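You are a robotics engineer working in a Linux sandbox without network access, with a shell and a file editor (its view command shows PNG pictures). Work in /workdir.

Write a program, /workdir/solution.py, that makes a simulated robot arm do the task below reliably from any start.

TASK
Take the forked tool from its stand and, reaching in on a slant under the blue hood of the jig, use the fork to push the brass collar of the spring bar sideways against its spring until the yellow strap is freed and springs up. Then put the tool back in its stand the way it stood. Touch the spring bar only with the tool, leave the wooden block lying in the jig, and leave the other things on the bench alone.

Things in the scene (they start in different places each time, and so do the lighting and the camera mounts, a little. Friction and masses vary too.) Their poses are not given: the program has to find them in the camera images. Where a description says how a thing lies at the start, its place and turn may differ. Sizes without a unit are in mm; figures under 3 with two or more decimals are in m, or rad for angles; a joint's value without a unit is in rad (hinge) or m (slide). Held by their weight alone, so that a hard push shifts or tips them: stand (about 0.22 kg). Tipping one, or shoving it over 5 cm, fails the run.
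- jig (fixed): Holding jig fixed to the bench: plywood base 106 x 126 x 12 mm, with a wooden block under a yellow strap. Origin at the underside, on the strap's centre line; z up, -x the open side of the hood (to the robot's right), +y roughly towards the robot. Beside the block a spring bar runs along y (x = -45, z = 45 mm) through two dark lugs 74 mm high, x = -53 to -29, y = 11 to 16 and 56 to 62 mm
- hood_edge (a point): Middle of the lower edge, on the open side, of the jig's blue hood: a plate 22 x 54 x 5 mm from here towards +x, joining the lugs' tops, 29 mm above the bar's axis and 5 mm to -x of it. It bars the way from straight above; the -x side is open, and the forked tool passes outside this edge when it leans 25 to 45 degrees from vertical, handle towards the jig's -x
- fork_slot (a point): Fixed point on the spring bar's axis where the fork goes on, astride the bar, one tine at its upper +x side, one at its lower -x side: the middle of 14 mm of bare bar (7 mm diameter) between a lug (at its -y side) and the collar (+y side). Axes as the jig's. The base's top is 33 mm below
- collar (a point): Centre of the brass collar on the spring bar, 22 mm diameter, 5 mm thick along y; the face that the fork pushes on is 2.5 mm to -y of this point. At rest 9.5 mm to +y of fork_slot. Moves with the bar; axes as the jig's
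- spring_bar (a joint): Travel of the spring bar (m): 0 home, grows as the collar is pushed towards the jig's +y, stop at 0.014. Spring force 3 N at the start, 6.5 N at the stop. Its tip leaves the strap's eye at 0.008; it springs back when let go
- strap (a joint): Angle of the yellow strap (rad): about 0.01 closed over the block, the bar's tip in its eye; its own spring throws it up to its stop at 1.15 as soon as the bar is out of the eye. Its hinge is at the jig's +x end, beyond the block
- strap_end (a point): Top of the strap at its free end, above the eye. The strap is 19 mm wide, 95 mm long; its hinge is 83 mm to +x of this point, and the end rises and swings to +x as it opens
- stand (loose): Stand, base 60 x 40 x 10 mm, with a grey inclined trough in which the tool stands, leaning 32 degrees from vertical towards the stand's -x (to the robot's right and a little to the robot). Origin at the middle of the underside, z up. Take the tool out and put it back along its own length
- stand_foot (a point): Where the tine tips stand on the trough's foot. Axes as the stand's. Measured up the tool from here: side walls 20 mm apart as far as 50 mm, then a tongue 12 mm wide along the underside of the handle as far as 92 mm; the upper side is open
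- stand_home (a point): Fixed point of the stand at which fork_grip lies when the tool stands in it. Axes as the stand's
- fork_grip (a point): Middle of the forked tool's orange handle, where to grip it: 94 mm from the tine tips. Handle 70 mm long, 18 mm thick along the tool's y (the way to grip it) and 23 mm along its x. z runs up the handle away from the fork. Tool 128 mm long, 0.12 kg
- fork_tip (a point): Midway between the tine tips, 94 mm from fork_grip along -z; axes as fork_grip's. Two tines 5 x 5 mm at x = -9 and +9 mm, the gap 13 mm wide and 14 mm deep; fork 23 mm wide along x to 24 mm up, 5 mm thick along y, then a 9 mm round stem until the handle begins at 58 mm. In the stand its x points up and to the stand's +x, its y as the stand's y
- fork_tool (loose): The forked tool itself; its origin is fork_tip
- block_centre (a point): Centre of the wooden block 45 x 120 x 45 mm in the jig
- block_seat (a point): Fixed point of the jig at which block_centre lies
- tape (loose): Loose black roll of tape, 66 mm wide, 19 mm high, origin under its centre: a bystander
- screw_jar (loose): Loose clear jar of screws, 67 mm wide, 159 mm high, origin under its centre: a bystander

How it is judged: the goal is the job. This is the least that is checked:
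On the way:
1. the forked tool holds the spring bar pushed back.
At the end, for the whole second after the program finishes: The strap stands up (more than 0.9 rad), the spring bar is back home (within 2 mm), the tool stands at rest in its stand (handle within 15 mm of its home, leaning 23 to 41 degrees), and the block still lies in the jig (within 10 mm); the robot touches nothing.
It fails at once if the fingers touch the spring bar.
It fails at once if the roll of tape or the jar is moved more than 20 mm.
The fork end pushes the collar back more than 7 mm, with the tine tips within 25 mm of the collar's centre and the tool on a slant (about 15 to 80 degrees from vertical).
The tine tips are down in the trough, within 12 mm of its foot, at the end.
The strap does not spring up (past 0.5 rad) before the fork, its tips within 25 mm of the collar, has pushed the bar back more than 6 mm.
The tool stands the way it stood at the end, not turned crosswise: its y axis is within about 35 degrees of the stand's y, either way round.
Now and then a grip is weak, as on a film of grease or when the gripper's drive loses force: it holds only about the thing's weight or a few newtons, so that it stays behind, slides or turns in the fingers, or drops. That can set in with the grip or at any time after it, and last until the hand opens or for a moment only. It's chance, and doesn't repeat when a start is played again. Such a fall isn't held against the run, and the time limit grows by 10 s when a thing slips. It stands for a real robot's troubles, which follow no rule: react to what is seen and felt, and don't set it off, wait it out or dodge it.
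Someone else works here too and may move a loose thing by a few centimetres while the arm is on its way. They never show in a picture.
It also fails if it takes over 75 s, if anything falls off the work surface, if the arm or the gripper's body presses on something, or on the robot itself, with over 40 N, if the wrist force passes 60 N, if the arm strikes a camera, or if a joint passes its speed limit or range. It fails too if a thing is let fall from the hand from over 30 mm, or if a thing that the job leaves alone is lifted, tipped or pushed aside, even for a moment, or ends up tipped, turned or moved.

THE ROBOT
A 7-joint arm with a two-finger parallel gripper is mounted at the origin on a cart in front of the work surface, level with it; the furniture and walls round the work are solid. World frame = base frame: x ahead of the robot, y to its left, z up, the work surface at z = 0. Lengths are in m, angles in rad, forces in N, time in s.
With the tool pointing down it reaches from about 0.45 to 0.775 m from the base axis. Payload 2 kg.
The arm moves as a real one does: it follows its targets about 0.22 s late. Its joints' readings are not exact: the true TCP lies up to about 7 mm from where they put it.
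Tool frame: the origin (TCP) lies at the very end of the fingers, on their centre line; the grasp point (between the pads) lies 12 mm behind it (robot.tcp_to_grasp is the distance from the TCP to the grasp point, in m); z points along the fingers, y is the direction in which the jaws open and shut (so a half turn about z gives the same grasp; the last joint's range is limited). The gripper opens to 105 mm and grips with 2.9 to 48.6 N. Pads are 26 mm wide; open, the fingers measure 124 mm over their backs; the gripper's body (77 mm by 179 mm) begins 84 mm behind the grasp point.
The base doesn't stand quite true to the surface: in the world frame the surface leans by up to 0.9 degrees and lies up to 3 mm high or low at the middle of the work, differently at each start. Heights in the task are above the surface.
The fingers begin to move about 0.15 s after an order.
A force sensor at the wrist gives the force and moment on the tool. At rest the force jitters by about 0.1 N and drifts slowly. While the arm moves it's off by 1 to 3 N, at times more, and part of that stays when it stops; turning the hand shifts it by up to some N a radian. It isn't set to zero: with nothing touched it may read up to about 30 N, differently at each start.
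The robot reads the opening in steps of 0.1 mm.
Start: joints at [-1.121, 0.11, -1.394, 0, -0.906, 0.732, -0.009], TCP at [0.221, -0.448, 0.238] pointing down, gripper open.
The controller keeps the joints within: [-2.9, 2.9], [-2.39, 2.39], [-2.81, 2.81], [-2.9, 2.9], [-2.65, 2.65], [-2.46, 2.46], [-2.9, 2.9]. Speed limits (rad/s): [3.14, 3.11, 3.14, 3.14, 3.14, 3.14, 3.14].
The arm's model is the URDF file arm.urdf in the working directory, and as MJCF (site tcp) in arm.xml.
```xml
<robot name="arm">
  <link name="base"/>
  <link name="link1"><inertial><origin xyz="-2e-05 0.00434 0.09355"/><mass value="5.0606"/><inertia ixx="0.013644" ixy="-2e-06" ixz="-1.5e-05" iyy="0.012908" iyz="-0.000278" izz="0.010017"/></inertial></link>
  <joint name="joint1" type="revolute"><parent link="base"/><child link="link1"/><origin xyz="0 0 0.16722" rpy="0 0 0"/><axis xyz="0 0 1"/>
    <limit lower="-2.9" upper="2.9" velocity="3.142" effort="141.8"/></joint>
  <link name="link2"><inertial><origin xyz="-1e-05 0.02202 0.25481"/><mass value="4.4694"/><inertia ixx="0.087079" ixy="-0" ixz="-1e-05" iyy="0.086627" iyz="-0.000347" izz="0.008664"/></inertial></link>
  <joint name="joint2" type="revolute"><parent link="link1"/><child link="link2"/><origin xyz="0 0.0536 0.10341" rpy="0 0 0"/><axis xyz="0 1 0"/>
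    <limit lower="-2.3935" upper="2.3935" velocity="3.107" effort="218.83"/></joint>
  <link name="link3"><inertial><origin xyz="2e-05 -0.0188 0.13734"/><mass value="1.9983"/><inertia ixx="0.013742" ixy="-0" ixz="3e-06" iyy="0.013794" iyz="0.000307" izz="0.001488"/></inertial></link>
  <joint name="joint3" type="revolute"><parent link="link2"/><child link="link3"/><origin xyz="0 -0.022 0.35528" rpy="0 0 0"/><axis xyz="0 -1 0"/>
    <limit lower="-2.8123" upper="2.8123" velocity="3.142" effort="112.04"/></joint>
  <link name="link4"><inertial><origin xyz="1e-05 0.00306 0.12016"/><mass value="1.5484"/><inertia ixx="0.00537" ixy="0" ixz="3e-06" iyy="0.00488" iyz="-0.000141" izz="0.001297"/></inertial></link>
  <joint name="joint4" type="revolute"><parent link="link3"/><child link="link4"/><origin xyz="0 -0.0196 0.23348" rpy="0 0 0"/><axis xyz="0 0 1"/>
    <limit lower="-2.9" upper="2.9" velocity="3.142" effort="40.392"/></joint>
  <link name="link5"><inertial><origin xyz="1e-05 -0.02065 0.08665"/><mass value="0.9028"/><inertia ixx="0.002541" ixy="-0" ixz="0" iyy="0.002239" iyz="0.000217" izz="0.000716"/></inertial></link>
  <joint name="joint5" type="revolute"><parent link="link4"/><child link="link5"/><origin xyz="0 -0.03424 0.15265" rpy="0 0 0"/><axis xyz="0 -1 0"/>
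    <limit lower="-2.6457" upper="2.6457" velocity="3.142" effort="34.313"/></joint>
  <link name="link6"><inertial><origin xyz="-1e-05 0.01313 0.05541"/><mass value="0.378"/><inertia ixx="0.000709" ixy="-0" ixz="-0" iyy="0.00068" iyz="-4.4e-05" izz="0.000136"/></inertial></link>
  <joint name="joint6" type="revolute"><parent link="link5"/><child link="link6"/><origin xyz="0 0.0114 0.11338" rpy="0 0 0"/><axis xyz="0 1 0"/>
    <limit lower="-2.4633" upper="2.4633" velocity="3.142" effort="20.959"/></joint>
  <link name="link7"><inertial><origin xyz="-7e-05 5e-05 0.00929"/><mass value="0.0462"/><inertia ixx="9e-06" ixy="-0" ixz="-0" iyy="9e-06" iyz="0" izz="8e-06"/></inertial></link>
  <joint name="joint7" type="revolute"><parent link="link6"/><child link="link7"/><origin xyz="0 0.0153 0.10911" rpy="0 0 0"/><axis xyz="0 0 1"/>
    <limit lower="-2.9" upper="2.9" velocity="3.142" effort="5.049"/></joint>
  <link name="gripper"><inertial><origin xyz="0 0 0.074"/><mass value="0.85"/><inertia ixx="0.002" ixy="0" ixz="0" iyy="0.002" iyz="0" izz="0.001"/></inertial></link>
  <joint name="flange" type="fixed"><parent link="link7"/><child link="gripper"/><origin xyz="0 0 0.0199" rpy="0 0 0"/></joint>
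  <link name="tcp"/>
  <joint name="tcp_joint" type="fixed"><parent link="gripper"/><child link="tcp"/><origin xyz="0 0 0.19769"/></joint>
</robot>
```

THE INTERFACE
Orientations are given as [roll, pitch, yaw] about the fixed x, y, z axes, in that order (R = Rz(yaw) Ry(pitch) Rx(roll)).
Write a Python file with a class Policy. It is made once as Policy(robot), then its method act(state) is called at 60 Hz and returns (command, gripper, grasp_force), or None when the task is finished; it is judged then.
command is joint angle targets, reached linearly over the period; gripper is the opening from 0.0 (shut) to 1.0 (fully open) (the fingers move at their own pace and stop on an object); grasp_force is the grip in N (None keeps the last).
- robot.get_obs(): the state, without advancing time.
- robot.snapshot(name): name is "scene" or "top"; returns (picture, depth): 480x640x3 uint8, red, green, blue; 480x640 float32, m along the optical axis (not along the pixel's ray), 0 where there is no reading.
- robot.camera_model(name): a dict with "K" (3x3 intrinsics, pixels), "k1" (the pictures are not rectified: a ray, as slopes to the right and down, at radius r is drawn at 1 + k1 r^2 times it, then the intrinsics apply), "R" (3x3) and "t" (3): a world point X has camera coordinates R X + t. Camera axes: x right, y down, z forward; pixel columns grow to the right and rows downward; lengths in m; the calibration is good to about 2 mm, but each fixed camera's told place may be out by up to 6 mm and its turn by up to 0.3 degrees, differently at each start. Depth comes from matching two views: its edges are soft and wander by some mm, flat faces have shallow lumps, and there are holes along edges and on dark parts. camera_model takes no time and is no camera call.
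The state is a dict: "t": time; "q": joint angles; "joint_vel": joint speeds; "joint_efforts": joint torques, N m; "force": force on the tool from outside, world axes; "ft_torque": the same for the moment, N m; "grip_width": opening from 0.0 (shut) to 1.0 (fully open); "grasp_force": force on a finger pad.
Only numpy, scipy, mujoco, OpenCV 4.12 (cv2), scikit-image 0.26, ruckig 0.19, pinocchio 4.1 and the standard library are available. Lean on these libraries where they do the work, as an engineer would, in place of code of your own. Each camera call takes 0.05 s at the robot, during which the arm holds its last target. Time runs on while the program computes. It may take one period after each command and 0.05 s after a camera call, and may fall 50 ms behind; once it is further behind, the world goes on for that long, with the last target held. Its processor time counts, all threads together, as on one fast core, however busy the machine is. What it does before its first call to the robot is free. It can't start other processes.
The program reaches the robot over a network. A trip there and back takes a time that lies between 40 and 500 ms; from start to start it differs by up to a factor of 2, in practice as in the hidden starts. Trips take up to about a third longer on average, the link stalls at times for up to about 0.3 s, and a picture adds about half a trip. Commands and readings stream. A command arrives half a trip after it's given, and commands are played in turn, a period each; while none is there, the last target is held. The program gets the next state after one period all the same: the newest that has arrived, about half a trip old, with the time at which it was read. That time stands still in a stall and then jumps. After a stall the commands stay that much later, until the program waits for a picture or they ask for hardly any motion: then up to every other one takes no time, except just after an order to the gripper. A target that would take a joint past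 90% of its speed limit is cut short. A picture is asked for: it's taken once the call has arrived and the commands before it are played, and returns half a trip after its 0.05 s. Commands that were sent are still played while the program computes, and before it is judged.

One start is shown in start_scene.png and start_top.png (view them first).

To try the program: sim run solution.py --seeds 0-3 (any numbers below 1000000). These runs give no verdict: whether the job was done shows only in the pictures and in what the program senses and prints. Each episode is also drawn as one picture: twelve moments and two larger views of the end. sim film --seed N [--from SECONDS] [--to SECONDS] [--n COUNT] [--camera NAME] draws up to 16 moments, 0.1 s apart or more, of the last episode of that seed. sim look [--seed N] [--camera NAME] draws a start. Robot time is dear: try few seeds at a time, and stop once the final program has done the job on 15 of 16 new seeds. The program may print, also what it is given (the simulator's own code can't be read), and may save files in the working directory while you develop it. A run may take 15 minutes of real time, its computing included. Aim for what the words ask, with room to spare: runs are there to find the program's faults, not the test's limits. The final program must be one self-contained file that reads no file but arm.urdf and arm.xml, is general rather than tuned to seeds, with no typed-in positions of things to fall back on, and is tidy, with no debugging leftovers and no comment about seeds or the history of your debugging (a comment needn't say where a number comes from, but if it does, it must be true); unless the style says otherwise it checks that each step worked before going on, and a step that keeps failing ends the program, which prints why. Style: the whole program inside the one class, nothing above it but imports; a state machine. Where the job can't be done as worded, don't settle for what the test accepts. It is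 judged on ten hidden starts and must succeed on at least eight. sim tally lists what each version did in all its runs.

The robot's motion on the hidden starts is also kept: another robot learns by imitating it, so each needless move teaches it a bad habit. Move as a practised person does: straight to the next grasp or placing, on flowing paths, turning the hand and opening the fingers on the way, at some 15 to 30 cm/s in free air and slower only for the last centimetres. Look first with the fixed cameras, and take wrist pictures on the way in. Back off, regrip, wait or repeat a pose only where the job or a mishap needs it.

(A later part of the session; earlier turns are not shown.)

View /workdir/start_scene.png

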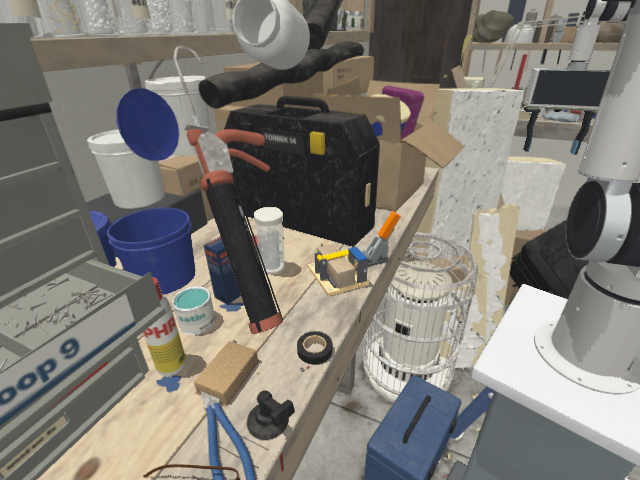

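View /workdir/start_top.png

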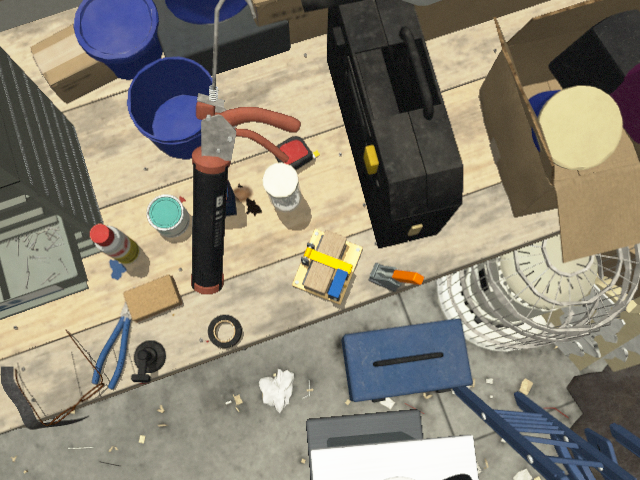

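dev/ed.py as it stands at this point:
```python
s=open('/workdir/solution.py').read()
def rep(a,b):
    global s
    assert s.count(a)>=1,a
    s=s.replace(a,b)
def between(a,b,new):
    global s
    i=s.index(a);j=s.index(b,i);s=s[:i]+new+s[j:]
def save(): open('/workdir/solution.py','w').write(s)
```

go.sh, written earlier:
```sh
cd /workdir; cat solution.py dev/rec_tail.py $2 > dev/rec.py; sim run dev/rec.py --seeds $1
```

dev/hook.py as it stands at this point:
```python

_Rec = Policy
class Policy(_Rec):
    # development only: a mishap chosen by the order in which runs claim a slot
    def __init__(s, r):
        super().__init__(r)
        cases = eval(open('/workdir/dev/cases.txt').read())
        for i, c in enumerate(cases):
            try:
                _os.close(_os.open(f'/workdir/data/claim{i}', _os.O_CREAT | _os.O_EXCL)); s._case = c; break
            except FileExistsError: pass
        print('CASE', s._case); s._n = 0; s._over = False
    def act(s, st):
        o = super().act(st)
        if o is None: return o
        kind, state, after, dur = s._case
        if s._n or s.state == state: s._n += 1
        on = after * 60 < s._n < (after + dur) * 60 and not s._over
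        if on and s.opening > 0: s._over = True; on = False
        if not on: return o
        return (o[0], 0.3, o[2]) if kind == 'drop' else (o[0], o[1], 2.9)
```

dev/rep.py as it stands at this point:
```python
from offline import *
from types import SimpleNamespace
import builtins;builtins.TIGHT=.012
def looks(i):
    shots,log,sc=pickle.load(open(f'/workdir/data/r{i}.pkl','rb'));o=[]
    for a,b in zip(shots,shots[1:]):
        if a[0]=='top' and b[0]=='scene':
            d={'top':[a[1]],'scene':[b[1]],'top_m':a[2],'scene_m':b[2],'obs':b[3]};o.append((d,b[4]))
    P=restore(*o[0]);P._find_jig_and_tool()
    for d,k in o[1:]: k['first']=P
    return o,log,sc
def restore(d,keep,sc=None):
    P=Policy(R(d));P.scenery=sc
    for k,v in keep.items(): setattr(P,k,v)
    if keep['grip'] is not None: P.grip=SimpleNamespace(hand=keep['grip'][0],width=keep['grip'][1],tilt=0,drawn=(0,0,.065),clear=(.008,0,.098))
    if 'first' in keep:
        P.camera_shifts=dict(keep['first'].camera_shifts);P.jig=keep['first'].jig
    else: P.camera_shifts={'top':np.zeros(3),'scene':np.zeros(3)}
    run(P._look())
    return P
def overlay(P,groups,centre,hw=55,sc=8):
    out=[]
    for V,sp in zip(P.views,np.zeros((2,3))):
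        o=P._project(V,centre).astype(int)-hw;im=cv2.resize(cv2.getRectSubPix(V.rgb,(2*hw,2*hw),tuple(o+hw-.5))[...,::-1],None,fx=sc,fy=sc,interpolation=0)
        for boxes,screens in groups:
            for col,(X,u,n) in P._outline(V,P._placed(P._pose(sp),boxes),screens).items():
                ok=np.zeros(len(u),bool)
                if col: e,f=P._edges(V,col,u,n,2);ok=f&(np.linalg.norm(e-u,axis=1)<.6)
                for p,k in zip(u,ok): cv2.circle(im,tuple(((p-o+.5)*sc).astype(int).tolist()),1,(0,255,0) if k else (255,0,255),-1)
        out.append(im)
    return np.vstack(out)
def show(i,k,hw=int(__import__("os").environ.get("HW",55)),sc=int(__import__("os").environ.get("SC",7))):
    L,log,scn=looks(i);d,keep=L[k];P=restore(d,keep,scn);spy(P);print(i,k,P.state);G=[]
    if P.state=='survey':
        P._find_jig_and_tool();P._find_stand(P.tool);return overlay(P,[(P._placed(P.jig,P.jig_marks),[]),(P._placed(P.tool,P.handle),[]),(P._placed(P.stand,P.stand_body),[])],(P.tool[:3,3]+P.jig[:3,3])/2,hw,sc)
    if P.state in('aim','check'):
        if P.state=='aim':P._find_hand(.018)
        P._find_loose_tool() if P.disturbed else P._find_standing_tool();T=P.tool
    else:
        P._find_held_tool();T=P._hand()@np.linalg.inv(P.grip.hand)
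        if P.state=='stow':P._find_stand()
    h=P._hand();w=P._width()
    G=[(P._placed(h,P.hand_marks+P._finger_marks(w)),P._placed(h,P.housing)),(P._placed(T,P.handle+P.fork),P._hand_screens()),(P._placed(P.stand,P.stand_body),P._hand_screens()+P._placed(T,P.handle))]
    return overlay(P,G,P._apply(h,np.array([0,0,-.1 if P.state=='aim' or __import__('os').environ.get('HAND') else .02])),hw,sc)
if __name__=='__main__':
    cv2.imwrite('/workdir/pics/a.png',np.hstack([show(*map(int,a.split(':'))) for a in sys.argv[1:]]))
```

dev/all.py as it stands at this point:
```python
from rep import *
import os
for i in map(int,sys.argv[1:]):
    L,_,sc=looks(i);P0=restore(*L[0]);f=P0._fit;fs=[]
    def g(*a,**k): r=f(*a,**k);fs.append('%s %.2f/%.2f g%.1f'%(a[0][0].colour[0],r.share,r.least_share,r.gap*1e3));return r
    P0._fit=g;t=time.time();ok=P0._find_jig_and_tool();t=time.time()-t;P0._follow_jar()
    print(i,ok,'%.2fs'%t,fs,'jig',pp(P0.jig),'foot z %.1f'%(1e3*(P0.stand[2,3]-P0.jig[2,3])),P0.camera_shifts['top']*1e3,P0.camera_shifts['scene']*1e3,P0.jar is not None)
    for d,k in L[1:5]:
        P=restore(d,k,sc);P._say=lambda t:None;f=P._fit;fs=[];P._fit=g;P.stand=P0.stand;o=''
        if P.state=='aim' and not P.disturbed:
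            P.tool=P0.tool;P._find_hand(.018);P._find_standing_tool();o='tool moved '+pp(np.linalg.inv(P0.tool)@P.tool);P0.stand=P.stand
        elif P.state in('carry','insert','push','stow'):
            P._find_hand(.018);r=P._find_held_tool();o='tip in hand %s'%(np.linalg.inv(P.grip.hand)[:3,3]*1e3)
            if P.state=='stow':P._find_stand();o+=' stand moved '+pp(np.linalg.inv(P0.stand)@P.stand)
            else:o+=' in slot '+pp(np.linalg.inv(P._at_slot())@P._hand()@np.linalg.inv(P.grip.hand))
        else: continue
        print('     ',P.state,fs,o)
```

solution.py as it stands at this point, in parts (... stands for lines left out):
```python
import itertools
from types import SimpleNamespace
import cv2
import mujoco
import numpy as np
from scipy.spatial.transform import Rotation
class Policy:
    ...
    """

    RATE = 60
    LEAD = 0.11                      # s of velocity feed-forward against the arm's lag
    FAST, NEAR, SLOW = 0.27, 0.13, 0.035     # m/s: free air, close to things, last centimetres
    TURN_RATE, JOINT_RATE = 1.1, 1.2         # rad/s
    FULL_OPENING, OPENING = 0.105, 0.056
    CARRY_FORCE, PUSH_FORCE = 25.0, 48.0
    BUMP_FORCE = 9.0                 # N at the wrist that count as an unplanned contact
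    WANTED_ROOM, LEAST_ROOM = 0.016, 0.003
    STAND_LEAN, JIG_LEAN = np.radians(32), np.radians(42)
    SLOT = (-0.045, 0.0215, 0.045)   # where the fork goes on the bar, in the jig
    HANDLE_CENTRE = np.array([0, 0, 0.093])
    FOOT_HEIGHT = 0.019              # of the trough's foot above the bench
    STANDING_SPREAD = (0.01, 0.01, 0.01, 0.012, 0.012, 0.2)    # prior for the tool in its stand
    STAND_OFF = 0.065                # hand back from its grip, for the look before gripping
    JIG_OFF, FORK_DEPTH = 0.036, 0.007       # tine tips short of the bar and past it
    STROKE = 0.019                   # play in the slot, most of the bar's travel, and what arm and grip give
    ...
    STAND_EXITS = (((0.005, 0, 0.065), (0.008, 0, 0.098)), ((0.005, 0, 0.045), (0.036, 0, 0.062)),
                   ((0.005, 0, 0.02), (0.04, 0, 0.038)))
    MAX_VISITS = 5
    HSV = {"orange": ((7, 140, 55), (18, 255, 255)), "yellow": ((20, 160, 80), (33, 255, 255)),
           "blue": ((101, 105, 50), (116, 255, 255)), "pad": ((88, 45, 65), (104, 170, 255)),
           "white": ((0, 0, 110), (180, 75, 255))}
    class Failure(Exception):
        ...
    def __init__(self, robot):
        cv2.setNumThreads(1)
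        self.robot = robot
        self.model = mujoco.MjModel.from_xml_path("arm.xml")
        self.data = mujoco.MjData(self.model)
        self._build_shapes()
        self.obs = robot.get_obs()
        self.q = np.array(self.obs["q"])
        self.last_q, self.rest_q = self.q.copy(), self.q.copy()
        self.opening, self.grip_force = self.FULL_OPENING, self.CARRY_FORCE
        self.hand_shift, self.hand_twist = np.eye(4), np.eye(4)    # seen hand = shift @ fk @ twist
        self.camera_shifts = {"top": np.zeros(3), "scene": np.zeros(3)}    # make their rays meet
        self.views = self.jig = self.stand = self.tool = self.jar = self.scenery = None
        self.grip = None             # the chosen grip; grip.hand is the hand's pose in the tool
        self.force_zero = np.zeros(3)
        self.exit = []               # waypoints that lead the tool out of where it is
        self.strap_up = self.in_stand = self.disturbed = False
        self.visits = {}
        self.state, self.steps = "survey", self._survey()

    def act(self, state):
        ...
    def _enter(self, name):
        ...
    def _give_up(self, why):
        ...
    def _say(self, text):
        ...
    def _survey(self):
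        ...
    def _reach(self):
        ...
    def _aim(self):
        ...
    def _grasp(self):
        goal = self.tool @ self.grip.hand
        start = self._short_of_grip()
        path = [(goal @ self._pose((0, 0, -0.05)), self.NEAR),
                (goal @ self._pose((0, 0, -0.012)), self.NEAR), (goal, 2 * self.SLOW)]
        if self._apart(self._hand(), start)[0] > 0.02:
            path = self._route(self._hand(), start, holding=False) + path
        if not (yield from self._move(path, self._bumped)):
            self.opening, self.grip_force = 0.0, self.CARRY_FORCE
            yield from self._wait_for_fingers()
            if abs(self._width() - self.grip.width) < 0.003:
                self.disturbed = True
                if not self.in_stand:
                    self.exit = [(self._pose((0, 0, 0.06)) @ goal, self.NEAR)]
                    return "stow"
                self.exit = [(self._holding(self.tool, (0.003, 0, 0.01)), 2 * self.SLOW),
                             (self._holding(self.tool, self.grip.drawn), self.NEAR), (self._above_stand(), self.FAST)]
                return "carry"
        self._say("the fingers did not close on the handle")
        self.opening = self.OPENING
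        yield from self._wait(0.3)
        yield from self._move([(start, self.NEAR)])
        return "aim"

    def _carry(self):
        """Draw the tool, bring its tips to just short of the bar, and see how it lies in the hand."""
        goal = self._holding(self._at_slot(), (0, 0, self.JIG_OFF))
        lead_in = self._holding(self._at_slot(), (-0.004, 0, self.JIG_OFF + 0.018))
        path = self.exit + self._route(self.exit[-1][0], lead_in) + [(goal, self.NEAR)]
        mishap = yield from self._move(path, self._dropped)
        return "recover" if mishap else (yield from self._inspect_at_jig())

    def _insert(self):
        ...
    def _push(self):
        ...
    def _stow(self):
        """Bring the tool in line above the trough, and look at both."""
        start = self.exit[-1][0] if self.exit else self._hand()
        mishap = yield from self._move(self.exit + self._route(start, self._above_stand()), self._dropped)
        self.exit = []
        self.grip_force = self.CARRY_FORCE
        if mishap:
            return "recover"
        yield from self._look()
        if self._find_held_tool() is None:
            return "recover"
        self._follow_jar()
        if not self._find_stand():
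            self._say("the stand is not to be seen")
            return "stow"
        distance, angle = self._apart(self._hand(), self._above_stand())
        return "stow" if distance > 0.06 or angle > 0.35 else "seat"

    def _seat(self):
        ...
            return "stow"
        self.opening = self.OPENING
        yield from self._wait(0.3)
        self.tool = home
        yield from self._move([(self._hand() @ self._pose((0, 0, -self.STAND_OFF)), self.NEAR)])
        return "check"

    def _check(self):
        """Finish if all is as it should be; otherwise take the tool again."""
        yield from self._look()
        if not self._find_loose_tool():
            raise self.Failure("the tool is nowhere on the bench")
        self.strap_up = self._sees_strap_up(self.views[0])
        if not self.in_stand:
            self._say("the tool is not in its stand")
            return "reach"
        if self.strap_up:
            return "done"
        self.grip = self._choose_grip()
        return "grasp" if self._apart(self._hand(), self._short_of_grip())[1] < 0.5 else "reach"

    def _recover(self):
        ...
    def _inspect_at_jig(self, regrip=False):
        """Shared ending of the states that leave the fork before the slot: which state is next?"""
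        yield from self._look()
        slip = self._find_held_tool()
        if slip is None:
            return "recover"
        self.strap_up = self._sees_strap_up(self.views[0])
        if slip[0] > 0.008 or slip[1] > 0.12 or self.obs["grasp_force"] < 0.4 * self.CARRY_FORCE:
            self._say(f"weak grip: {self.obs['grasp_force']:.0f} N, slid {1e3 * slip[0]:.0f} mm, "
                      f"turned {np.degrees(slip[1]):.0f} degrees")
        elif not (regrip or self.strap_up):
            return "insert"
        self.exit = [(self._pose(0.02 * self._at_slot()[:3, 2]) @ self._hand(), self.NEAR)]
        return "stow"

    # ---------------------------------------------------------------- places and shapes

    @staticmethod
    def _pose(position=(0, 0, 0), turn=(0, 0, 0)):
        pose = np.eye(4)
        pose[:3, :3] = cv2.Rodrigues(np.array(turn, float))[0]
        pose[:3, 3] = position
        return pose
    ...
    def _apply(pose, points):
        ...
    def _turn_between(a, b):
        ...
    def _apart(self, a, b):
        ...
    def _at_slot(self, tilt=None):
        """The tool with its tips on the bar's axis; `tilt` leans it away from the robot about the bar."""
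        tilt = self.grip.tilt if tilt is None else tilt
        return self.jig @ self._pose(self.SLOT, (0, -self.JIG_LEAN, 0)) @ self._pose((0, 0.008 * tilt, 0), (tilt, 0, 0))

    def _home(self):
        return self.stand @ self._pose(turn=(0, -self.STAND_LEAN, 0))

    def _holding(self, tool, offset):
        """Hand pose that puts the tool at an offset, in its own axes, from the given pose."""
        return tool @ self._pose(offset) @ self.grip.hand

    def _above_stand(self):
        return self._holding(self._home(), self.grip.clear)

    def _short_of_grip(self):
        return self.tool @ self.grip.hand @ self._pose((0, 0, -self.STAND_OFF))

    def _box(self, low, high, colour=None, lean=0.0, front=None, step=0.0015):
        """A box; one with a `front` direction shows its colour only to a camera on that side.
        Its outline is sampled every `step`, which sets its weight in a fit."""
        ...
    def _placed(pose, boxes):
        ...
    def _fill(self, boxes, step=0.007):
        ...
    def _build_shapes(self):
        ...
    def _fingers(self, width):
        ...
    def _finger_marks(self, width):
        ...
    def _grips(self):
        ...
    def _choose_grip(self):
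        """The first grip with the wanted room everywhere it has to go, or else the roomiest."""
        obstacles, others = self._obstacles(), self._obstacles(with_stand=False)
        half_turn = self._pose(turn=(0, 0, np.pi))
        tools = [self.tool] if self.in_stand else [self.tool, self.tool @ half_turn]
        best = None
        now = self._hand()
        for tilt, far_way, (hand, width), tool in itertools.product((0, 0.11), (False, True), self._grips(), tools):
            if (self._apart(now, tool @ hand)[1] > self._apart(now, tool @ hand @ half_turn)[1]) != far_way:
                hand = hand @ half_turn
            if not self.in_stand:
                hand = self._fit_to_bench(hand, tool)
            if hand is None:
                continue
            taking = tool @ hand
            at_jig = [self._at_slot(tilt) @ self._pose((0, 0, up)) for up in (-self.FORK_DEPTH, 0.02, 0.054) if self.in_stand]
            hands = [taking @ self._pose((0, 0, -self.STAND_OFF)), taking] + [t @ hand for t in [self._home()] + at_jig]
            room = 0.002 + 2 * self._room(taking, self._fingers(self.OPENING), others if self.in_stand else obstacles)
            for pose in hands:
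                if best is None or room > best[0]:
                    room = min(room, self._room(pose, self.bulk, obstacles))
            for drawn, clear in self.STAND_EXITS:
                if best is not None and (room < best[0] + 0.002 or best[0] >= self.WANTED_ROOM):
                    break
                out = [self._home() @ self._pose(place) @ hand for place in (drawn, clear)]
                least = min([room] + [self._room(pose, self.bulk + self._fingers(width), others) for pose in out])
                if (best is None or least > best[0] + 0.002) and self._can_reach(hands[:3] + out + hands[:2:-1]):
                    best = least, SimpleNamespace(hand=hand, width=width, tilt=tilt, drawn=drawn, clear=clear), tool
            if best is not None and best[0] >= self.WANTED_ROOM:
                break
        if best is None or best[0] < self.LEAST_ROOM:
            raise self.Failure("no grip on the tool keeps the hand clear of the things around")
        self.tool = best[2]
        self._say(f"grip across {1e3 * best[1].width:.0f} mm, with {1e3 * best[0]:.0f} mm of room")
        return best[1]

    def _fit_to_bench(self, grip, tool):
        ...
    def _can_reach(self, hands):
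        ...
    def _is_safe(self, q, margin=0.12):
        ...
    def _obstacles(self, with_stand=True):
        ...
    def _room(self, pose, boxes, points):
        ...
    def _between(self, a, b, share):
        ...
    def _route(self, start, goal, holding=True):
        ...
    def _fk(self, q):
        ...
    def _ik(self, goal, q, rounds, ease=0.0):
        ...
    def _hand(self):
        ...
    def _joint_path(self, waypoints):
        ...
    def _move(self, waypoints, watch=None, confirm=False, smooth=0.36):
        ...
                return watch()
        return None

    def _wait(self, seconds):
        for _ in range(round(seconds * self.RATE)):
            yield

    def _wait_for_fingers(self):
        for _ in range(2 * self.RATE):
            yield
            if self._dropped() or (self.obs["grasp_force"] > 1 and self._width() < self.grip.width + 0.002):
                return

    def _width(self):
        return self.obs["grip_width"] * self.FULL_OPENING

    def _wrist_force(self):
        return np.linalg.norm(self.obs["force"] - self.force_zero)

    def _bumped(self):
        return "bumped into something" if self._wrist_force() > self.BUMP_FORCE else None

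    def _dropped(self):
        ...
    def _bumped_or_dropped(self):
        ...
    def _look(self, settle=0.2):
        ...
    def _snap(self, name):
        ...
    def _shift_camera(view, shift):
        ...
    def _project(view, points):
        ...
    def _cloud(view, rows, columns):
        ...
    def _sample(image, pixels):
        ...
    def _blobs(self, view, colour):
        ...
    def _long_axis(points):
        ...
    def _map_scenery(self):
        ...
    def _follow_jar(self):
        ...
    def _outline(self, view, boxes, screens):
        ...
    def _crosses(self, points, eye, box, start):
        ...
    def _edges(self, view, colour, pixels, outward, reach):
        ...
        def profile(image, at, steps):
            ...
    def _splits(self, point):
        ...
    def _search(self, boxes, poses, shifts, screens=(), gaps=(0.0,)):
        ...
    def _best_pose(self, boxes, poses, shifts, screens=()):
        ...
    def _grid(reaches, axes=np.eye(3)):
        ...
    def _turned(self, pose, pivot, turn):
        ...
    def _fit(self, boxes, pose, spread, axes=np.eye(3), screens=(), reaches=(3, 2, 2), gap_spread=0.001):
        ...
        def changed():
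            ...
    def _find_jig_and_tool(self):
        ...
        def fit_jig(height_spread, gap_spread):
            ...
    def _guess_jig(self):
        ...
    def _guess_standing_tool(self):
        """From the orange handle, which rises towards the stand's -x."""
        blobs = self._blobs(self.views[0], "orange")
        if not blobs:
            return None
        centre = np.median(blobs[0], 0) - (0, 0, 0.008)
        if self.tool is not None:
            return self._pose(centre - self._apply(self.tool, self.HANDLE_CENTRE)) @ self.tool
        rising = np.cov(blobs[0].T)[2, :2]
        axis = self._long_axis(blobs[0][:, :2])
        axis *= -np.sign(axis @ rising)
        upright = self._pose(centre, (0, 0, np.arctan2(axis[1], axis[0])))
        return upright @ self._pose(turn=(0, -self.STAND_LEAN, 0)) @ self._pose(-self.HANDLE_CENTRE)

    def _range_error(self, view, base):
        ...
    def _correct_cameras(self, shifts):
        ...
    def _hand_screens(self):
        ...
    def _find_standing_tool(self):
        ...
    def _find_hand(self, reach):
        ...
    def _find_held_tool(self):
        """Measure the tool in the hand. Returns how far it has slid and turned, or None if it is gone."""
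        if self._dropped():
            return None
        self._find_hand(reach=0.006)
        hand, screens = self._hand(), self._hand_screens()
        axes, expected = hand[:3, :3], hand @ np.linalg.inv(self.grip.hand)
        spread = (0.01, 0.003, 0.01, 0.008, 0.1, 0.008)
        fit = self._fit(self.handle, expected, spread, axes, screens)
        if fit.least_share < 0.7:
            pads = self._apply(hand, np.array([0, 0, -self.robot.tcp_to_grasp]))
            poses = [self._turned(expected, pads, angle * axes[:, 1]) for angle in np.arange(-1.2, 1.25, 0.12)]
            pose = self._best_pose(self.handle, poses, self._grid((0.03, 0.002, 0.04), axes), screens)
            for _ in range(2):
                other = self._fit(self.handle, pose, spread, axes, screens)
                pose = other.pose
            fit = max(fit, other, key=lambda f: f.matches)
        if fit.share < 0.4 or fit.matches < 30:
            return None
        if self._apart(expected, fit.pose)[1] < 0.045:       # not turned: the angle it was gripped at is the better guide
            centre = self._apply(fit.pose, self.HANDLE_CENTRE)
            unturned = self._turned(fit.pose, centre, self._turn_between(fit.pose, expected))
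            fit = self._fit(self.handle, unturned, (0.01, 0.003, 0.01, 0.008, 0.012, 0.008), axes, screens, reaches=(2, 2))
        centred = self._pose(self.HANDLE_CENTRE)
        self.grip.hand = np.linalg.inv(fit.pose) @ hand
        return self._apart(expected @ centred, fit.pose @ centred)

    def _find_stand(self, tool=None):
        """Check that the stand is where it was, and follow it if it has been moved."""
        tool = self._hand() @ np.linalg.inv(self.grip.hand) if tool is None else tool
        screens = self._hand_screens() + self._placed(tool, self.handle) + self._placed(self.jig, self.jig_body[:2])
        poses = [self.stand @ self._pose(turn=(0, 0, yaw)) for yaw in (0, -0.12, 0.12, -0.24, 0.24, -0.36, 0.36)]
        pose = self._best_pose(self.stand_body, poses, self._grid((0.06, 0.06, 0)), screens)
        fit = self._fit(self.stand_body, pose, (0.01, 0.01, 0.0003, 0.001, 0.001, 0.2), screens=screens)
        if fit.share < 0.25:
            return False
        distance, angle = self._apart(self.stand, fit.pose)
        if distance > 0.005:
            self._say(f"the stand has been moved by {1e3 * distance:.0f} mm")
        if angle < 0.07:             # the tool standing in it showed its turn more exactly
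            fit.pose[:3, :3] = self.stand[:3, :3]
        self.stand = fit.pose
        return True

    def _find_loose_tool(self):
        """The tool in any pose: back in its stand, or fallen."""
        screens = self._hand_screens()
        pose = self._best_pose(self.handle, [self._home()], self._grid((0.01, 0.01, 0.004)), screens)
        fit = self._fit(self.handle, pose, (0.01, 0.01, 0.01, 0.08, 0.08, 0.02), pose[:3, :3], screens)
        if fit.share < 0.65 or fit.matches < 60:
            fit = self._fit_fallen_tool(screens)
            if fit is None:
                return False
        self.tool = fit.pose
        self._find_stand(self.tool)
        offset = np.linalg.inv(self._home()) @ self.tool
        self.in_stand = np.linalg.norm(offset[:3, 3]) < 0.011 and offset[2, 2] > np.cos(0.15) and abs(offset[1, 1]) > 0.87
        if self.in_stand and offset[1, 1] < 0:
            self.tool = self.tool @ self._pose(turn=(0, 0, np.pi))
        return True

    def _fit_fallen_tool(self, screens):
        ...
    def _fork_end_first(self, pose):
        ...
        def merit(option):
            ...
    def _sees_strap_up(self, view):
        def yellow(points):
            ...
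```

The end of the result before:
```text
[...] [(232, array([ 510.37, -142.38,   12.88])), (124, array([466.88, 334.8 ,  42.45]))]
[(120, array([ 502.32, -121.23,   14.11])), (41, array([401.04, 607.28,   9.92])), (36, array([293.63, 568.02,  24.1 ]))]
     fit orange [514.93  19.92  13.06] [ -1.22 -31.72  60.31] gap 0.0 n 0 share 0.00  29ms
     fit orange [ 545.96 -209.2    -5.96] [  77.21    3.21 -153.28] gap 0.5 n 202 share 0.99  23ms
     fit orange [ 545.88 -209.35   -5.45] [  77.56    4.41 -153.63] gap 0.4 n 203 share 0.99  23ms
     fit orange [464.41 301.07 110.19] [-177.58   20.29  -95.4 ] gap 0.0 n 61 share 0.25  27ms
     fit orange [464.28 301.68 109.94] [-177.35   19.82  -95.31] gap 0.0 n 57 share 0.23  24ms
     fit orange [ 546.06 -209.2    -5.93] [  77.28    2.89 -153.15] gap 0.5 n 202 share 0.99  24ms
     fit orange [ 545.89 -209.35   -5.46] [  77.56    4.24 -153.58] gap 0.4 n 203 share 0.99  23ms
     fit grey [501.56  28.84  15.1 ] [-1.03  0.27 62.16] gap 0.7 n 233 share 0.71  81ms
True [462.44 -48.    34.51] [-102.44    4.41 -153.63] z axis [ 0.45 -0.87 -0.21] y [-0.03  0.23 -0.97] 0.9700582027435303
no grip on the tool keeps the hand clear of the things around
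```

```bash
cd /workdir && python3 - <<'EOF'
import pickle,numpy as np
for r in (5,7,14,15,21):
    sh,log,_=pickle.load(open(f'/workdir/data/r{r}.pkl','rb'))
    i=next(i for i,l in enumerate(log) if l[3]=='carry')
    print(r,[(round(l[0]['grip_width']*105,1),round(float(l[0]['grasp_force']),1)) for l in log[i-3:i+10]])
    g=np.array([l[0]['grasp_force'] for l in log if l[3] in('carry','insert')]);print(g[5:].min(),g.max())
EOF
```

```text
5 [(31.6, 0.0), (28.7, 0.0), (25.9, 1.1), (23.3, 23.6), (23.3, 24.6), (23.3, 24.6), (23.3, 24.6), (23.3, 24.6), (23.3, 24.6), (23.3, 24.6), (23.3, 24.6), (23.3, 24.6), (23.3, 24.6)]
24.59408410432587 48.00056755542755
7 [(33.0, 0.0), (30.2, 0.0), (25.8, 0.0), (23.0, 6.1), (22.9, 25.0), (22.9, 25.0), (22.9, 25.0), (22.9, 25.0), (22.9, 25.0), (22.9, 25.0), (22.9, 25.0), (22.9, 25.0), (22.9, 25.0)]
24.954873025417328 24.97890293598175
14 [(31.6, 0.0), (28.7, 0.0), (25.8, 0.0), (23.0, 7.3), (22.9, 24.9), (22.9, 24.9), (22.9, 24.9), (22.9, 24.9), (22.9, 24.9), (22.9, 24.9), (22.9, 24.9), (22.9, 24.9), (22.9, 24.9)]
24.898061156272888 24.903536438941956
15 [(31.6, 0.0), (28.7, 0.0), (25.8, 0.0), (22.9, 25.0), (22.9, 25.0), (22.9, 25.0), (22.9, 25.0), (22.9, 25.0), (22.9, 25.0), (22.9, 25.0), (22.9, 25.0), (22.9, 25.0), (22.9, 25.0)]
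24.99663144350052 25.019923746585846
21 [(31.6, 0.0), (28.7, 0.0), (25.8, 0.0), (23.1, 16.3), (23.0, 25.0), (23.0, 25.0), (23.0, 25.0), (23.0, 25.0), (23.0, 25.0), (23.0, 25.0), (23.0, 25.0), (23.0, 25.0), (23.0, 25.0)]
24.808704257011414 24.99842941761017
```

```bash
cd /workdir && cat > /tmp/e.py <<'EOF'
import sys; sys.path.insert(0,'/workdir/dev')
from ed import *
rep("    CARRY_FORCE, PUSH_FORCE = 25.0, 48.0\n","    LIGHT_FORCE, CARRY_FORCE, PUSH_FORCE = 6.0, 25.0, 48.0\n")
between("        if not (yield from self._move(path, self._bumped)):","    def _carry(self)",'''        if (yield from self._move(path, self._bumped)) or not (yield from self._close_on_handle()):
            self._say("the fingers did not close on the handle")
            yield from self._let_go()
            yield from self._move([(start, self.NEAR)])
            return "aim"
        self.disturbed = True
        if not self.in_stand:
            self.exit = [(self._pose((0, 0, 0.06)) @ goal, self.NEAR)]
            return "stow"
        self.exit = [(self._holding(self.tool, (0.003, 0, 0.01)), 2 * self.SLOW),
                     (self._holding(self.tool, self.grip.drawn), self.NEAR), (self._above_stand(), self.FAST)]
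        return "carry"

''')
between('''        distance, angle = self._apart(self._hand(), self._above_stand())
        return "stow" if''',"    def _check(self)",'''        home = self._home()
        tips = (np.linalg.inv(home) @ self._held_tool())[:3, 3]
        if tips[0] < 0.002 and tips[2] < 0.104:          # they could catch under the tongue
            self.exit = [(self._pose((0.104 - tips[2]) * home[:3, 2]) @ self._hand(), self.NEAR)]
        distance, angle = self._apart(self._held_tool(), self._above_stand() @ np.linalg.inv(self.grip.hand))
        if distance > 0.05 or angle > 0.35:
            return "stow"
        if distance > 0.009 or self.exit:
            self.exit.append((self._above_stand(), self.NEAR))
        return "seat"

    def _seat(self):
        """Lower the tool along the trough, let go and draw the hand back."""
        home, sag = self._home(), self.grip.sag
        path = self.exit + [(self._over_trough(self.grip.drawn), self.NEAR),
                            (self._over_trough((0.003, 0, 0.016)), self.NEAR), (self._seated(sag), self.SLOW)]
        if self._room(path[-1][0], self.bulk, self.scenery) < 0:
            raise self.Failure("there is no room to put the tool back as it is held")
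        mishap = yield from self._move(path, self._bumped_or_dropped, confirm=True)
        if not mishap and sag:
            yield from self._lean_back()
        if not mishap and (sag or self._grip_is_weak() or self._wrist_force() > self.BUMP_FORCE / 2):
            yield from self._look()
            if self._find_held_tool() is not None and not self._is_home(self._held_tool()):
                mishap = "the tool has missed the trough"
        self.grip_force = self.CARRY_FORCE
        if mishap:
            self._say(mishap)
            if self._dropped():
                return "recover"
            self.exit = [(self._pose(self.grip.clear[2] * home[:3, 2]) @ self._hand(), self.NEAR)]
            return "stow"
        yield from self._let_go()
        self.tool = home
        yield from self._move([(self._hand() @ self._pose((0, 0, -self.STAND_OFF)), self.NEAR)])
        return "check"

''')
rep("self.obs[\"grasp_force\"] < 0.4 * self.CARRY_FORCE:","self._grip_is_weak():")
rep('''    # ---------------------------------------------------------------- places and shapes
''','''    def _close_on_handle(self):
        """Shut the fingers, once more if they lack force. Returns whether they hold the handle."""
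        for attempt in range(2):
            if attempt:
                self._say("weak grip")
                yield from self._let_go()
            self.opening, self.grip_force = 0.0, self.CARRY_FORCE
            for _ in range(int(1.5 * self.RATE)):
                yield
                on_handle = abs(self._width() - self.grip.width) < 0.003
                if self._dropped() or (on_handle and not self._grip_is_weak()):
                    return on_handle
            if not on_handle:
                break
        return False

    def _let_go(self):
        self.opening = self.OPENING
        yield from self._wait(0.3)

    def _lean_back(self):
        """With its tips on the trough's foot, let a sagged tool pivot in a light grip until it lies home."""
        self.grip_force = self.LIGHT_FORCE
        now, path = self._hand(), []
        for sag in np.linspace(self.grip.sag, 0, 4)[1:]:
            hand = self._seated(sag)
            path.append((self._turned(hand, self._pads(hand), self._turn_between(hand, now)), 2 * self.SLOW))
        yield from self._move(path)

    # ---------------------------------------------------------------- places and shapes
''')
between("    def _wait_for_fingers(self):","    def _width(self)","")
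rep('''    def _wrist_force(self):''','''    def _grip_is_weak(self):
        return self.obs["grasp_force"] < 0.4 * self.CARRY_FORCE

    def _wrist_force(self):''')
between("    def _holding(self, tool, offset):","    def _short_of_grip",'''    def _is_home(self, tool):
        """Whether a tool in this pose stands in the trough, either way round."""
        offset = np.linalg.inv(self._home()) @ tool
        return np.linalg.norm(offset[:3, 3]) < 0.011 and offset[2, 2] > np.cos(0.15) and abs(offset[1, 1]) > 0.87

    def _held_tool(self):
        return self._hand() @ np.linalg.inv(self.grip.hand)

    def _pads(self, hand):
        return self._apply(hand, np.array([0, 0, -self.robot.tcp_to_grasp]))

    def _holding(self, tool, offset, sag=0.0):
        """Hand pose that puts the tool at an offset, in its own axes, from the given pose, and
        `sag` nearer upright about its tips."""
        return tool @ self._pose(offset, (0, sag, 0)) @ self.grip.hand

    def _over_trough(self, place):
        """A tool that has sagged in the fingers is left hanging, and comes in further from the tongue."""
        wider = 0.3 * place[2] if self.grip.sag else 0.0
        return self._holding(self._home(), np.add(place, (wider, 0, 0)), self.grip.sag)

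    def _above_stand(self):
        return self._over_trough(self.grip.clear)

    def _seated(self, sag):
        return self._holding(self._home(), (0.0012, 0, 0.002 + 0.0115 * np.sin(sag)), sag)

''')
rep("best = least, SimpleNamespace(hand=hand, width=width, tilt=tilt, drawn=drawn, clear=clear), tool",
    "grip = SimpleNamespace(hand=hand, taken=hand, sag=0.0, width=width, tilt=tilt, drawn=drawn, clear=clear)\n                    best = least, grip, tool")
rep('''        axes, expected = hand[:3, :3], hand @ np.linalg.inv(self.grip.hand)''','''        axes, expected = hand[:3, :3], self._held_tool()''')
rep('''            pads = self._apply(hand, np.array([0, 0, -self.robot.tcp_to_grasp]))
            poses = [self._turned(expected, pads, angle * axes[:, 1]) for''','''            poses = [self._turned(expected, self._pads(hand), angle * axes[:, 1]) for''')
rep('''        self.grip.hand = np.linalg.inv(fit.pose) @ hand
''','''        self.grip.hand = np.linalg.inv(fit.pose) @ hand
        sag = self._turn_between(self.grip.hand, self.grip.taken)[1]
        self.grip.sag = min(sag, self.STAND_LEAN) if sag > 0.045 else 0.0
''')
rep('''    def _find_stand(self, tool=None):''','''    def _find_stand(self, tool):''')
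rep('''        tool = self._hand() @ np.linalg.inv(self.grip.hand) if tool is None else tool
''','')
rep("if not self._find_stand():","if not self._find_stand(self._held_tool()):")
between("        offset = np.linalg.inv(self._home()) @ self.tool\n","            self.tool = self.tool @ self._pose(turn=(0, 0, np.pi))",'''        self.in_stand = self._is_home(self.tool)
        if self.in_stand and self.tool[:3, 1] @ self.stand[:3, 1] < 0:
''')
rep('''        blobs = self._blobs(self.views[0], "orange")
        if not blobs:
            return None
        centre = np.median''','''        blobs = [blob for blob in self._blobs(self.views[0], "orange") if np.median(blob[:, 2]) > 0.07]
        if not blobs:
            return None
        centre = np.median''')
rep("# the chosen grip; grip.hand is the hand's pose in the tool","# grip.hand is the hand's pose in the tool now, grip.taken at gripping")
save()
EOF
python3 /tmp/e.py; sed -i "s/tilt=0,drawn/tilt=0,sag=0.,taken=keep['grip'][0],drawn/; s/P._find_stand()/P._find_stand(P._held_tool())/" dev/rep.py dev/all.py; python3 dev/plan.py | head -3
echo "[('weak','carry',0.6,99),('drop','carry',1.0,.3)]" > dev/cases.txt; rm -f data/claim*;  echo "[('weak','carry',0.6,99)]" > dev/cases.txt;  bash dev/go.sh 6 dev/hook.py; rm -f data/claim*;  echo "[('drop','carry',1.0,.3)]" > dev/cases.txt;  bash dev/go.sh 10 dev/hook.py
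```

```text
4 0.023 [ 0.   -0.26 -0.97] 0.098 0 518mm 2.2s room  27 |  65mm 1.0s room  44 | 169mm 1.3s room  44 |  61mm 0.9s room  83 | 151mm 1.3s room  72 t 0.23 0.03 vmax 0.83 [2.3  0.88 0.93 0.73 0.53] self 278
5 0.023 [ 0.   -0.39 -0.92] 0.098 0 545mm 2.4s room  15 |  65mm 1.0s room  97 | 195mm 1.6s room  16 |  61mm 0.9s room  15 | 172mm 1.6s room  16 t 0.20 0.03 vmax 1.20 [2.45 1.02 0.97 0.73 0.59] self 240
6 0.018 [ 0. -0. -1.] 0.098 0 405mm 1.8s room  66 |  65mm 1.0s room  48 | 218mm 1.5s room  44 |  61mm 0.9s room  19 | 198mm 1.4s room  19 t 0.05 0.03 vmax 0.96 [2.03 0.75 0.94 0.75 1.27] self 331
seed 6: ran (35.08 s, 1.67 s of it while the program computed)
  peaks (forces smoothed over 0.04 s; joint_speed as a share of its limit): {'wrist_N': 6.02, 'joint_speed': 0.26}
  printed:
    CASE ('weak', 'carry', 0.6, 99)
          fit blue   [511.4 116.4   2.9] [ 0.2  0.1 66.2] gap 1.9 n 327 sh 0.90
          fit blue   [511.5 116.7   2.6] [ 0.3  0.1 66.3] gap 0.0 n 330 sh 0.91
      0.9 -> reach   (max dF in survey 0.0)
      0.9 s reach: grip across 18 mm, with 18 mm of room
      3.1 -> aim   (max dF in reach 3.0)
      4.4 -> grasp   (max dF in aim 3.4)
      6.2 -> carry   (max dF in grasp 1.9)
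          held (np.float64(1.9), np.float64(0.2)) tip in hand [-2.2  0.1 83. ] shift [0.3 0.1 3.7] [0.1 0.9 0.1]
      9.2 s carry: weak grip: 3 N, slid 2 mm, turned 0 degrees
      9.2 -> stow   (max dF in carry 3.6)
          fit dark   [ 454.6 -129.3  182. ] [179.  -31.9  66.1] gap -0.6 n 773 sh 0.87
          fit orange [471.8 -92.3 110.9] [ -1.2 -31.   66.2] gap -0.5 n 150 sh 0.96
          fit orange [472.1 -91.7 111.2] [ -1.1 -31.6  66.2] gap -0.4 n 149 sh 0.95
          held (np.float64(1.2), np.float64(0.1)) tip in hand [-2.3 -0.7 82. ] shift [-0.7  5.2  4.7] [0.1 1.  0.3]
          fit grey   [494.7 -53.6  21.5] [-1.1  0.5 64.1] gap 0.3 n 295 sh 0.88
     11.7 -> seat   (max dF in stow 2.6)
          fit dark   [477.6 -93.5  94.7] [179.  -32.   66.2] gap 0.1 n 729 sh 0.82
          fit orange [494.7 -57.4  22.3] [ -1.1 -30.5  66.3] gap 0.0 n 156 sh 1.00
          fit orange [495.3 -56.4  23. ] [ -1.1 -31.5  66.3] gap 0.2 n 129 sh 0.96
          held (np.float64(0.9), np.float64(0.2)) tip in hand [-3.1 -0.2 82.6] shift [-0.2  2.7  4.6] [0.3 1.2 0.3]
     16.5 -> check   (max dF in seat 2.5)
          fit orange [495.2 -57.1  20.9] [ -1.2 -30.5  66.4] gap 0.1 n 238 sh 0.98
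          fit grey   [494.  -55.2  21.5] [-1.1  0.3 64.3] gap 0.6 n 233 sh 0.80
     17.9 s check: grip across 18 mm, with 18 mm of room
     17.9 -> grasp   (max dF in check 2.0)
     19.8 -> carry   (max dF in grasp 2.3)
          held (np.float64(0.7), np.float64(0.3)) tip in hand [ 0.1  1.  82.9] shift [-0.1  0.3  3.8] [0.3 1.  0.1]
     22.8 -> insert   (max dF in carry 3.6)
     24.4 -> push   (max dF in insert 1.6)
     26.0 -> stow   (max dF in push 5.4)
          fit dark   [ 453.6 -130.1  180.4] [179.  -31.5  66. ] gap 0.1 n 773 sh 0.87
          fit orange [472.3 -90.8 110.8] [ -1.4 -32.1  66.1] gap 0.1 n 151 sh 0.96
          fit orange [472.1 -91.2 110.6] [ -1.4 -31.6  66.1] gap 0.0 n 158 sh 1.00
          held (np.float64(1.8), np.float64(0.1)) tip in hand [ 0.2 -0.4 82.1] shift [-1.   3.9  4.4] [0.1 1.1 0.3]
          fit grey   [494.7 -53.5  21.4] [-1.1  0.5 64.7] gap 0.6 n 304 sh 0.90
     29.1 -> seat   (max dF in stow 6.7)
     32.1 -> check   (max dF in seat 3.7)
          fit orange [495.5 -55.1  20.9] [ -1.1 -30.4  66.5] gap 0.0 n 239 sh 0.98
          fit grey   [494.8 -53.2  21.3] [-1.1  0.5 64.3] gap 0.6 n 233 sh 0.80
     33.4 -> done   (max dF in check 3.4)
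     33.4 s done: the strap is up and the tool is back in its stand
    saved 22
seed 6 drawn, picture: /workdir/pics/film_29_6.png
1 run
seed 10: ran (47.83 s, 2.89 s of it while the program computed)
  peaks (forces smoothed over 0.04 s; joint_speed as a share of its limit): {'wrist_N': 5.95, 'joint_speed': 0.38}
  printed:
    CASE ('drop', 'carry', 1.0, 0.3)
          fit blue   [546.2 211.9   1.9] [ 0.1  0.1 78.8] gap -0.3 n 324 sh 0.90
          fit blue   [546.3 211.9   1.3] [ 0.1  0.  78.7] gap 0.1 n 324 sh 0.90
      0.8 -> reach   (max dF in survey 0.0)
      0.8 s reach: grip across 23 mm, with 20 mm of room
      3.9 -> aim   (max dF in reach 3.9)
      5.2 -> grasp   (max dF in aim 2.4)
      7.0 -> carry   (max dF in grasp 2.2)
          held None tip in hand [28.9 -0.  96.4] shift [-4.5  2.1 -0.3] [-0.3  0.4 -0.2]
      9.8 -> recover   (max dF in carry 5.3)
      9.8 s recover: the tool has left the hand
     10.4 -> check   (max dF in recover 1.5)
          fit orange [528.1  91.5  15.4] [ -0.6 -32.1  60. ] gap 0.0 n 0 sh 0.00
          fit orange [484.1 105.2   9.6] [  88.3   -0.5 -106.9] gap 0.7 n 240 sh 0.98
          fit orange [484.1 105.2   9.5] [  88.2   -0.8 -106.9] gap 0.7 n 241 sh 0.99
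          fit orange [484.2 105.3   9.6] [  88.3   -0.6 -106.9] gap 0.7 n 240 sh 0.98
          fit orange [484.1 105.2   9.4] [  88.2   -0.8 -106.9] gap 0.7 n 240 sh 0.98
          fit grey   [537.1 100.9  19.5] [-0.5 -0.1 59.8] gap -0.2 n 164 sh 0.74
     11.7 s check: the tool is not in its stand
     11.7 -> reach   (max dF in check 2.1)
     11.7 s reach: grip across 23 mm, with 47 mm of room
     14.7 -> aim   (max dF in reach 3.9)
          fit orange [527.1  90.9  15.5] [ -0.6 -32.1  60. ] gap 0.0 n 0 sh 0.00
          fit orange [467.6 296.1 152.7] [-178.    21.9  -92.8] gap 0.0 n 46 sh 0.19
          fit orange [467.5 296.2 151.8] [-177.8   22.   -92.5] gap 0.0 n 49 sh 0.20
          fit grey   [536.6 101.5  19.6] [-0.5 -0.1 60.1] gap -0.2 n 182 sh 0.72
     15.8 -> grasp   (max dF in aim 2.5)
     18.0 -> stow   (max dF in grasp 2.3)
          fit dark   [477.2  14.9 193.5] [-139.5  -37.9  -58.6] gap 1.4 n 489 sh 0.67
          fit orange [507.9  62.9 101.7] [  0.8 -30.8  59.2] gap 2.0 n 154 sh 0.93
          fit orange [509.2  61.9 101.6] [ -0.1 -30.8  59.2] gap 1.9 n 152 sh 0.91
          held (np.float64(3.5), np.float64(0.6)) tip in hand [-74.9  -1.6  77.8] shift [-6.9 -5.7 -2.7] [-1.2  0.3  0.5]
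          fit grey   [536.6 101.3  19.7] [-0.5 -0.2 60.1] gap -0.2 n 196 sh 0.77
     22.6 -> seat   (max dF in stow 3.5)
     26.1 -> check   (max dF in seat 2.9)
          fit orange [538.1 100.9  19.1] [  1.  -31.4  60.5] gap 0.4 n 243 sh 1.00
          fit grey   [537.8 102.   19.7] [-0.5 -0.2 57.8] gap 0.0 n 152 sh 0.74
     27.4 s check: grip across 23 mm, with 38 mm of room
     27.4 -> grasp   (max dF in check 2.1)
     30.9 -> carry   (max dF in grasp 2.6)
          fit dark   [509.   77.2 153.6] [-131.7  -26.9  -38.2] gap 1.2 n 444 sh 0.65
          held (np.float64(2.8), np.float64(0.2)) tip in hand [-68.2  -0.7  82.2] shift [-3. -7. -0.] [-1.3  0.7  0.4]
     34.5 -> insert   (max dF in carry 5.3)
     36.0 -> push   (max dF in insert 1.6)
     37.7 -> stow   (max dF in push 5.3)
          fit dark   [488.4  11.5 196.9] [-141.   -30.6  -52.4] gap 0.4 n 508 sh 0.69
          fit orange [514.7  63.4 108.1] [ -1.1 -32.4  60.1] gap 0.3 n 148 sh 0.98
          fit orange [514.3  63.7 108.1] [ -0.8 -32.4  60.1] gap 0.3 n 148 sh 0.98
          held (np.float64(0.8), np.float64(0.3)) tip in hand [-67.2  -0.8  82.2] shift [-3.8 -6.9  0. ] [-0.9  0.6  0.7]
          fit grey   [538.5 102.1  19.8] [-0.5 -0.1 58.9] gap 0.0 n 176 sh 0.71
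     40.7 -> seat   (max dF in stow 5.7)
     44.8 -> check   (max dF in seat 2.9)
          fit orange [537.7 102.3  19. ] [ -1.6 -31.4  60.6] gap 0.4 n 223 sh 0.99
          fit grey   [538.7 102.2  19.8] [-0.5 -0.2 58.5] gap -0.1 n 147 sh 0.88
     46.0 -> done   (max dF in check 2.4)
     46.0 s done: the strap is up and the tool is back in its stand
    saved 23
seed 10 drawn, picture: /workdir/pics/film_30_10.png
1 run
```

```bash
cd /workdir && cat > dev/hook2.py <<'EOF'

_Rec = Policy
class Policy(_Rec):
    # development only: pretend that the tool has sagged 25 degrees in the fingers
    def _choose_grip(s):
        g = super()._choose_grip()
        if not s.disturbed: g.taken = s._pose(turn=(0, np.radians(25), 0)) @ g.hand
        return g
EOF
bash dev/go.sh 19 dev/hook2.py
```

```text
seed 19: ran (18.57 s, 1.26 s of it while the program computed)
  peaks (forces smoothed over 0.04 s; joint_speed as a share of its limit): {'wrist_N': 6.03, 'joint_speed': 0.38}
  printed:
          fit blue   [483.6 208.9  -1.6] [-0.  -0.  67.1] gap -0.8 n 324 sh 0.90
          fit blue   [483.8 208.9  -2.2] [ 0.  -0.  67.1] gap 0.1 n 325 sh 0.90
      1.4 -> reach   (max dF in survey 0.0)
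      1.4 s reach: grip across 18 mm, with 29 mm of room
      3.8 -> aim   (max dF in reach 3.2)
      5.2 -> grasp   (max dF in aim 2.7)
      7.0 -> carry   (max dF in grasp 2.5)
          held (np.float64(2.6), np.float64(0.3)) tip in hand [-2.7 -0.  83. ] shift [-2.5  6.4  0.8] [0.5 1.2 0.3]
      9.9 -> insert   (max dF in carry 6.0)
     11.6 -> push   (max dF in insert 1.7)
     13.3 -> stow   (max dF in push 3.9)
          fit dark   [465.3  18.4 201.5] [-179.8   -6.4   49.4] gap 1.2 n 216 sh 0.47
          fit orange [468.4  21.9 119.8] [-0.1 -5.5 49.4] gap 0.0 n 35 sh 0.83
          fit orange [469.1  22.5 119.8] [-0.1 -6.2 49.4] gap 0.0 n 37 sh 0.88
          held (np.float64(1.5), np.float64(0.1)) tip in hand [-3.6  0.5 81.9] shift [-8.1 11.2  1.7] [ 1.3  0.8 -0. ]
          fit grey   [490.4  32.   15. ] [-0.8  0.3 47.4] gap -0.1 n 173 sh 0.80
     16.8 -> seat   (max dF in stow 5.5)
     16.8 s seat: giving up: there is no room to put the tool back as it is held
    saved 24
seed 19 drawn, picture: /workdir/pics/film_31_19.png
1 run
```

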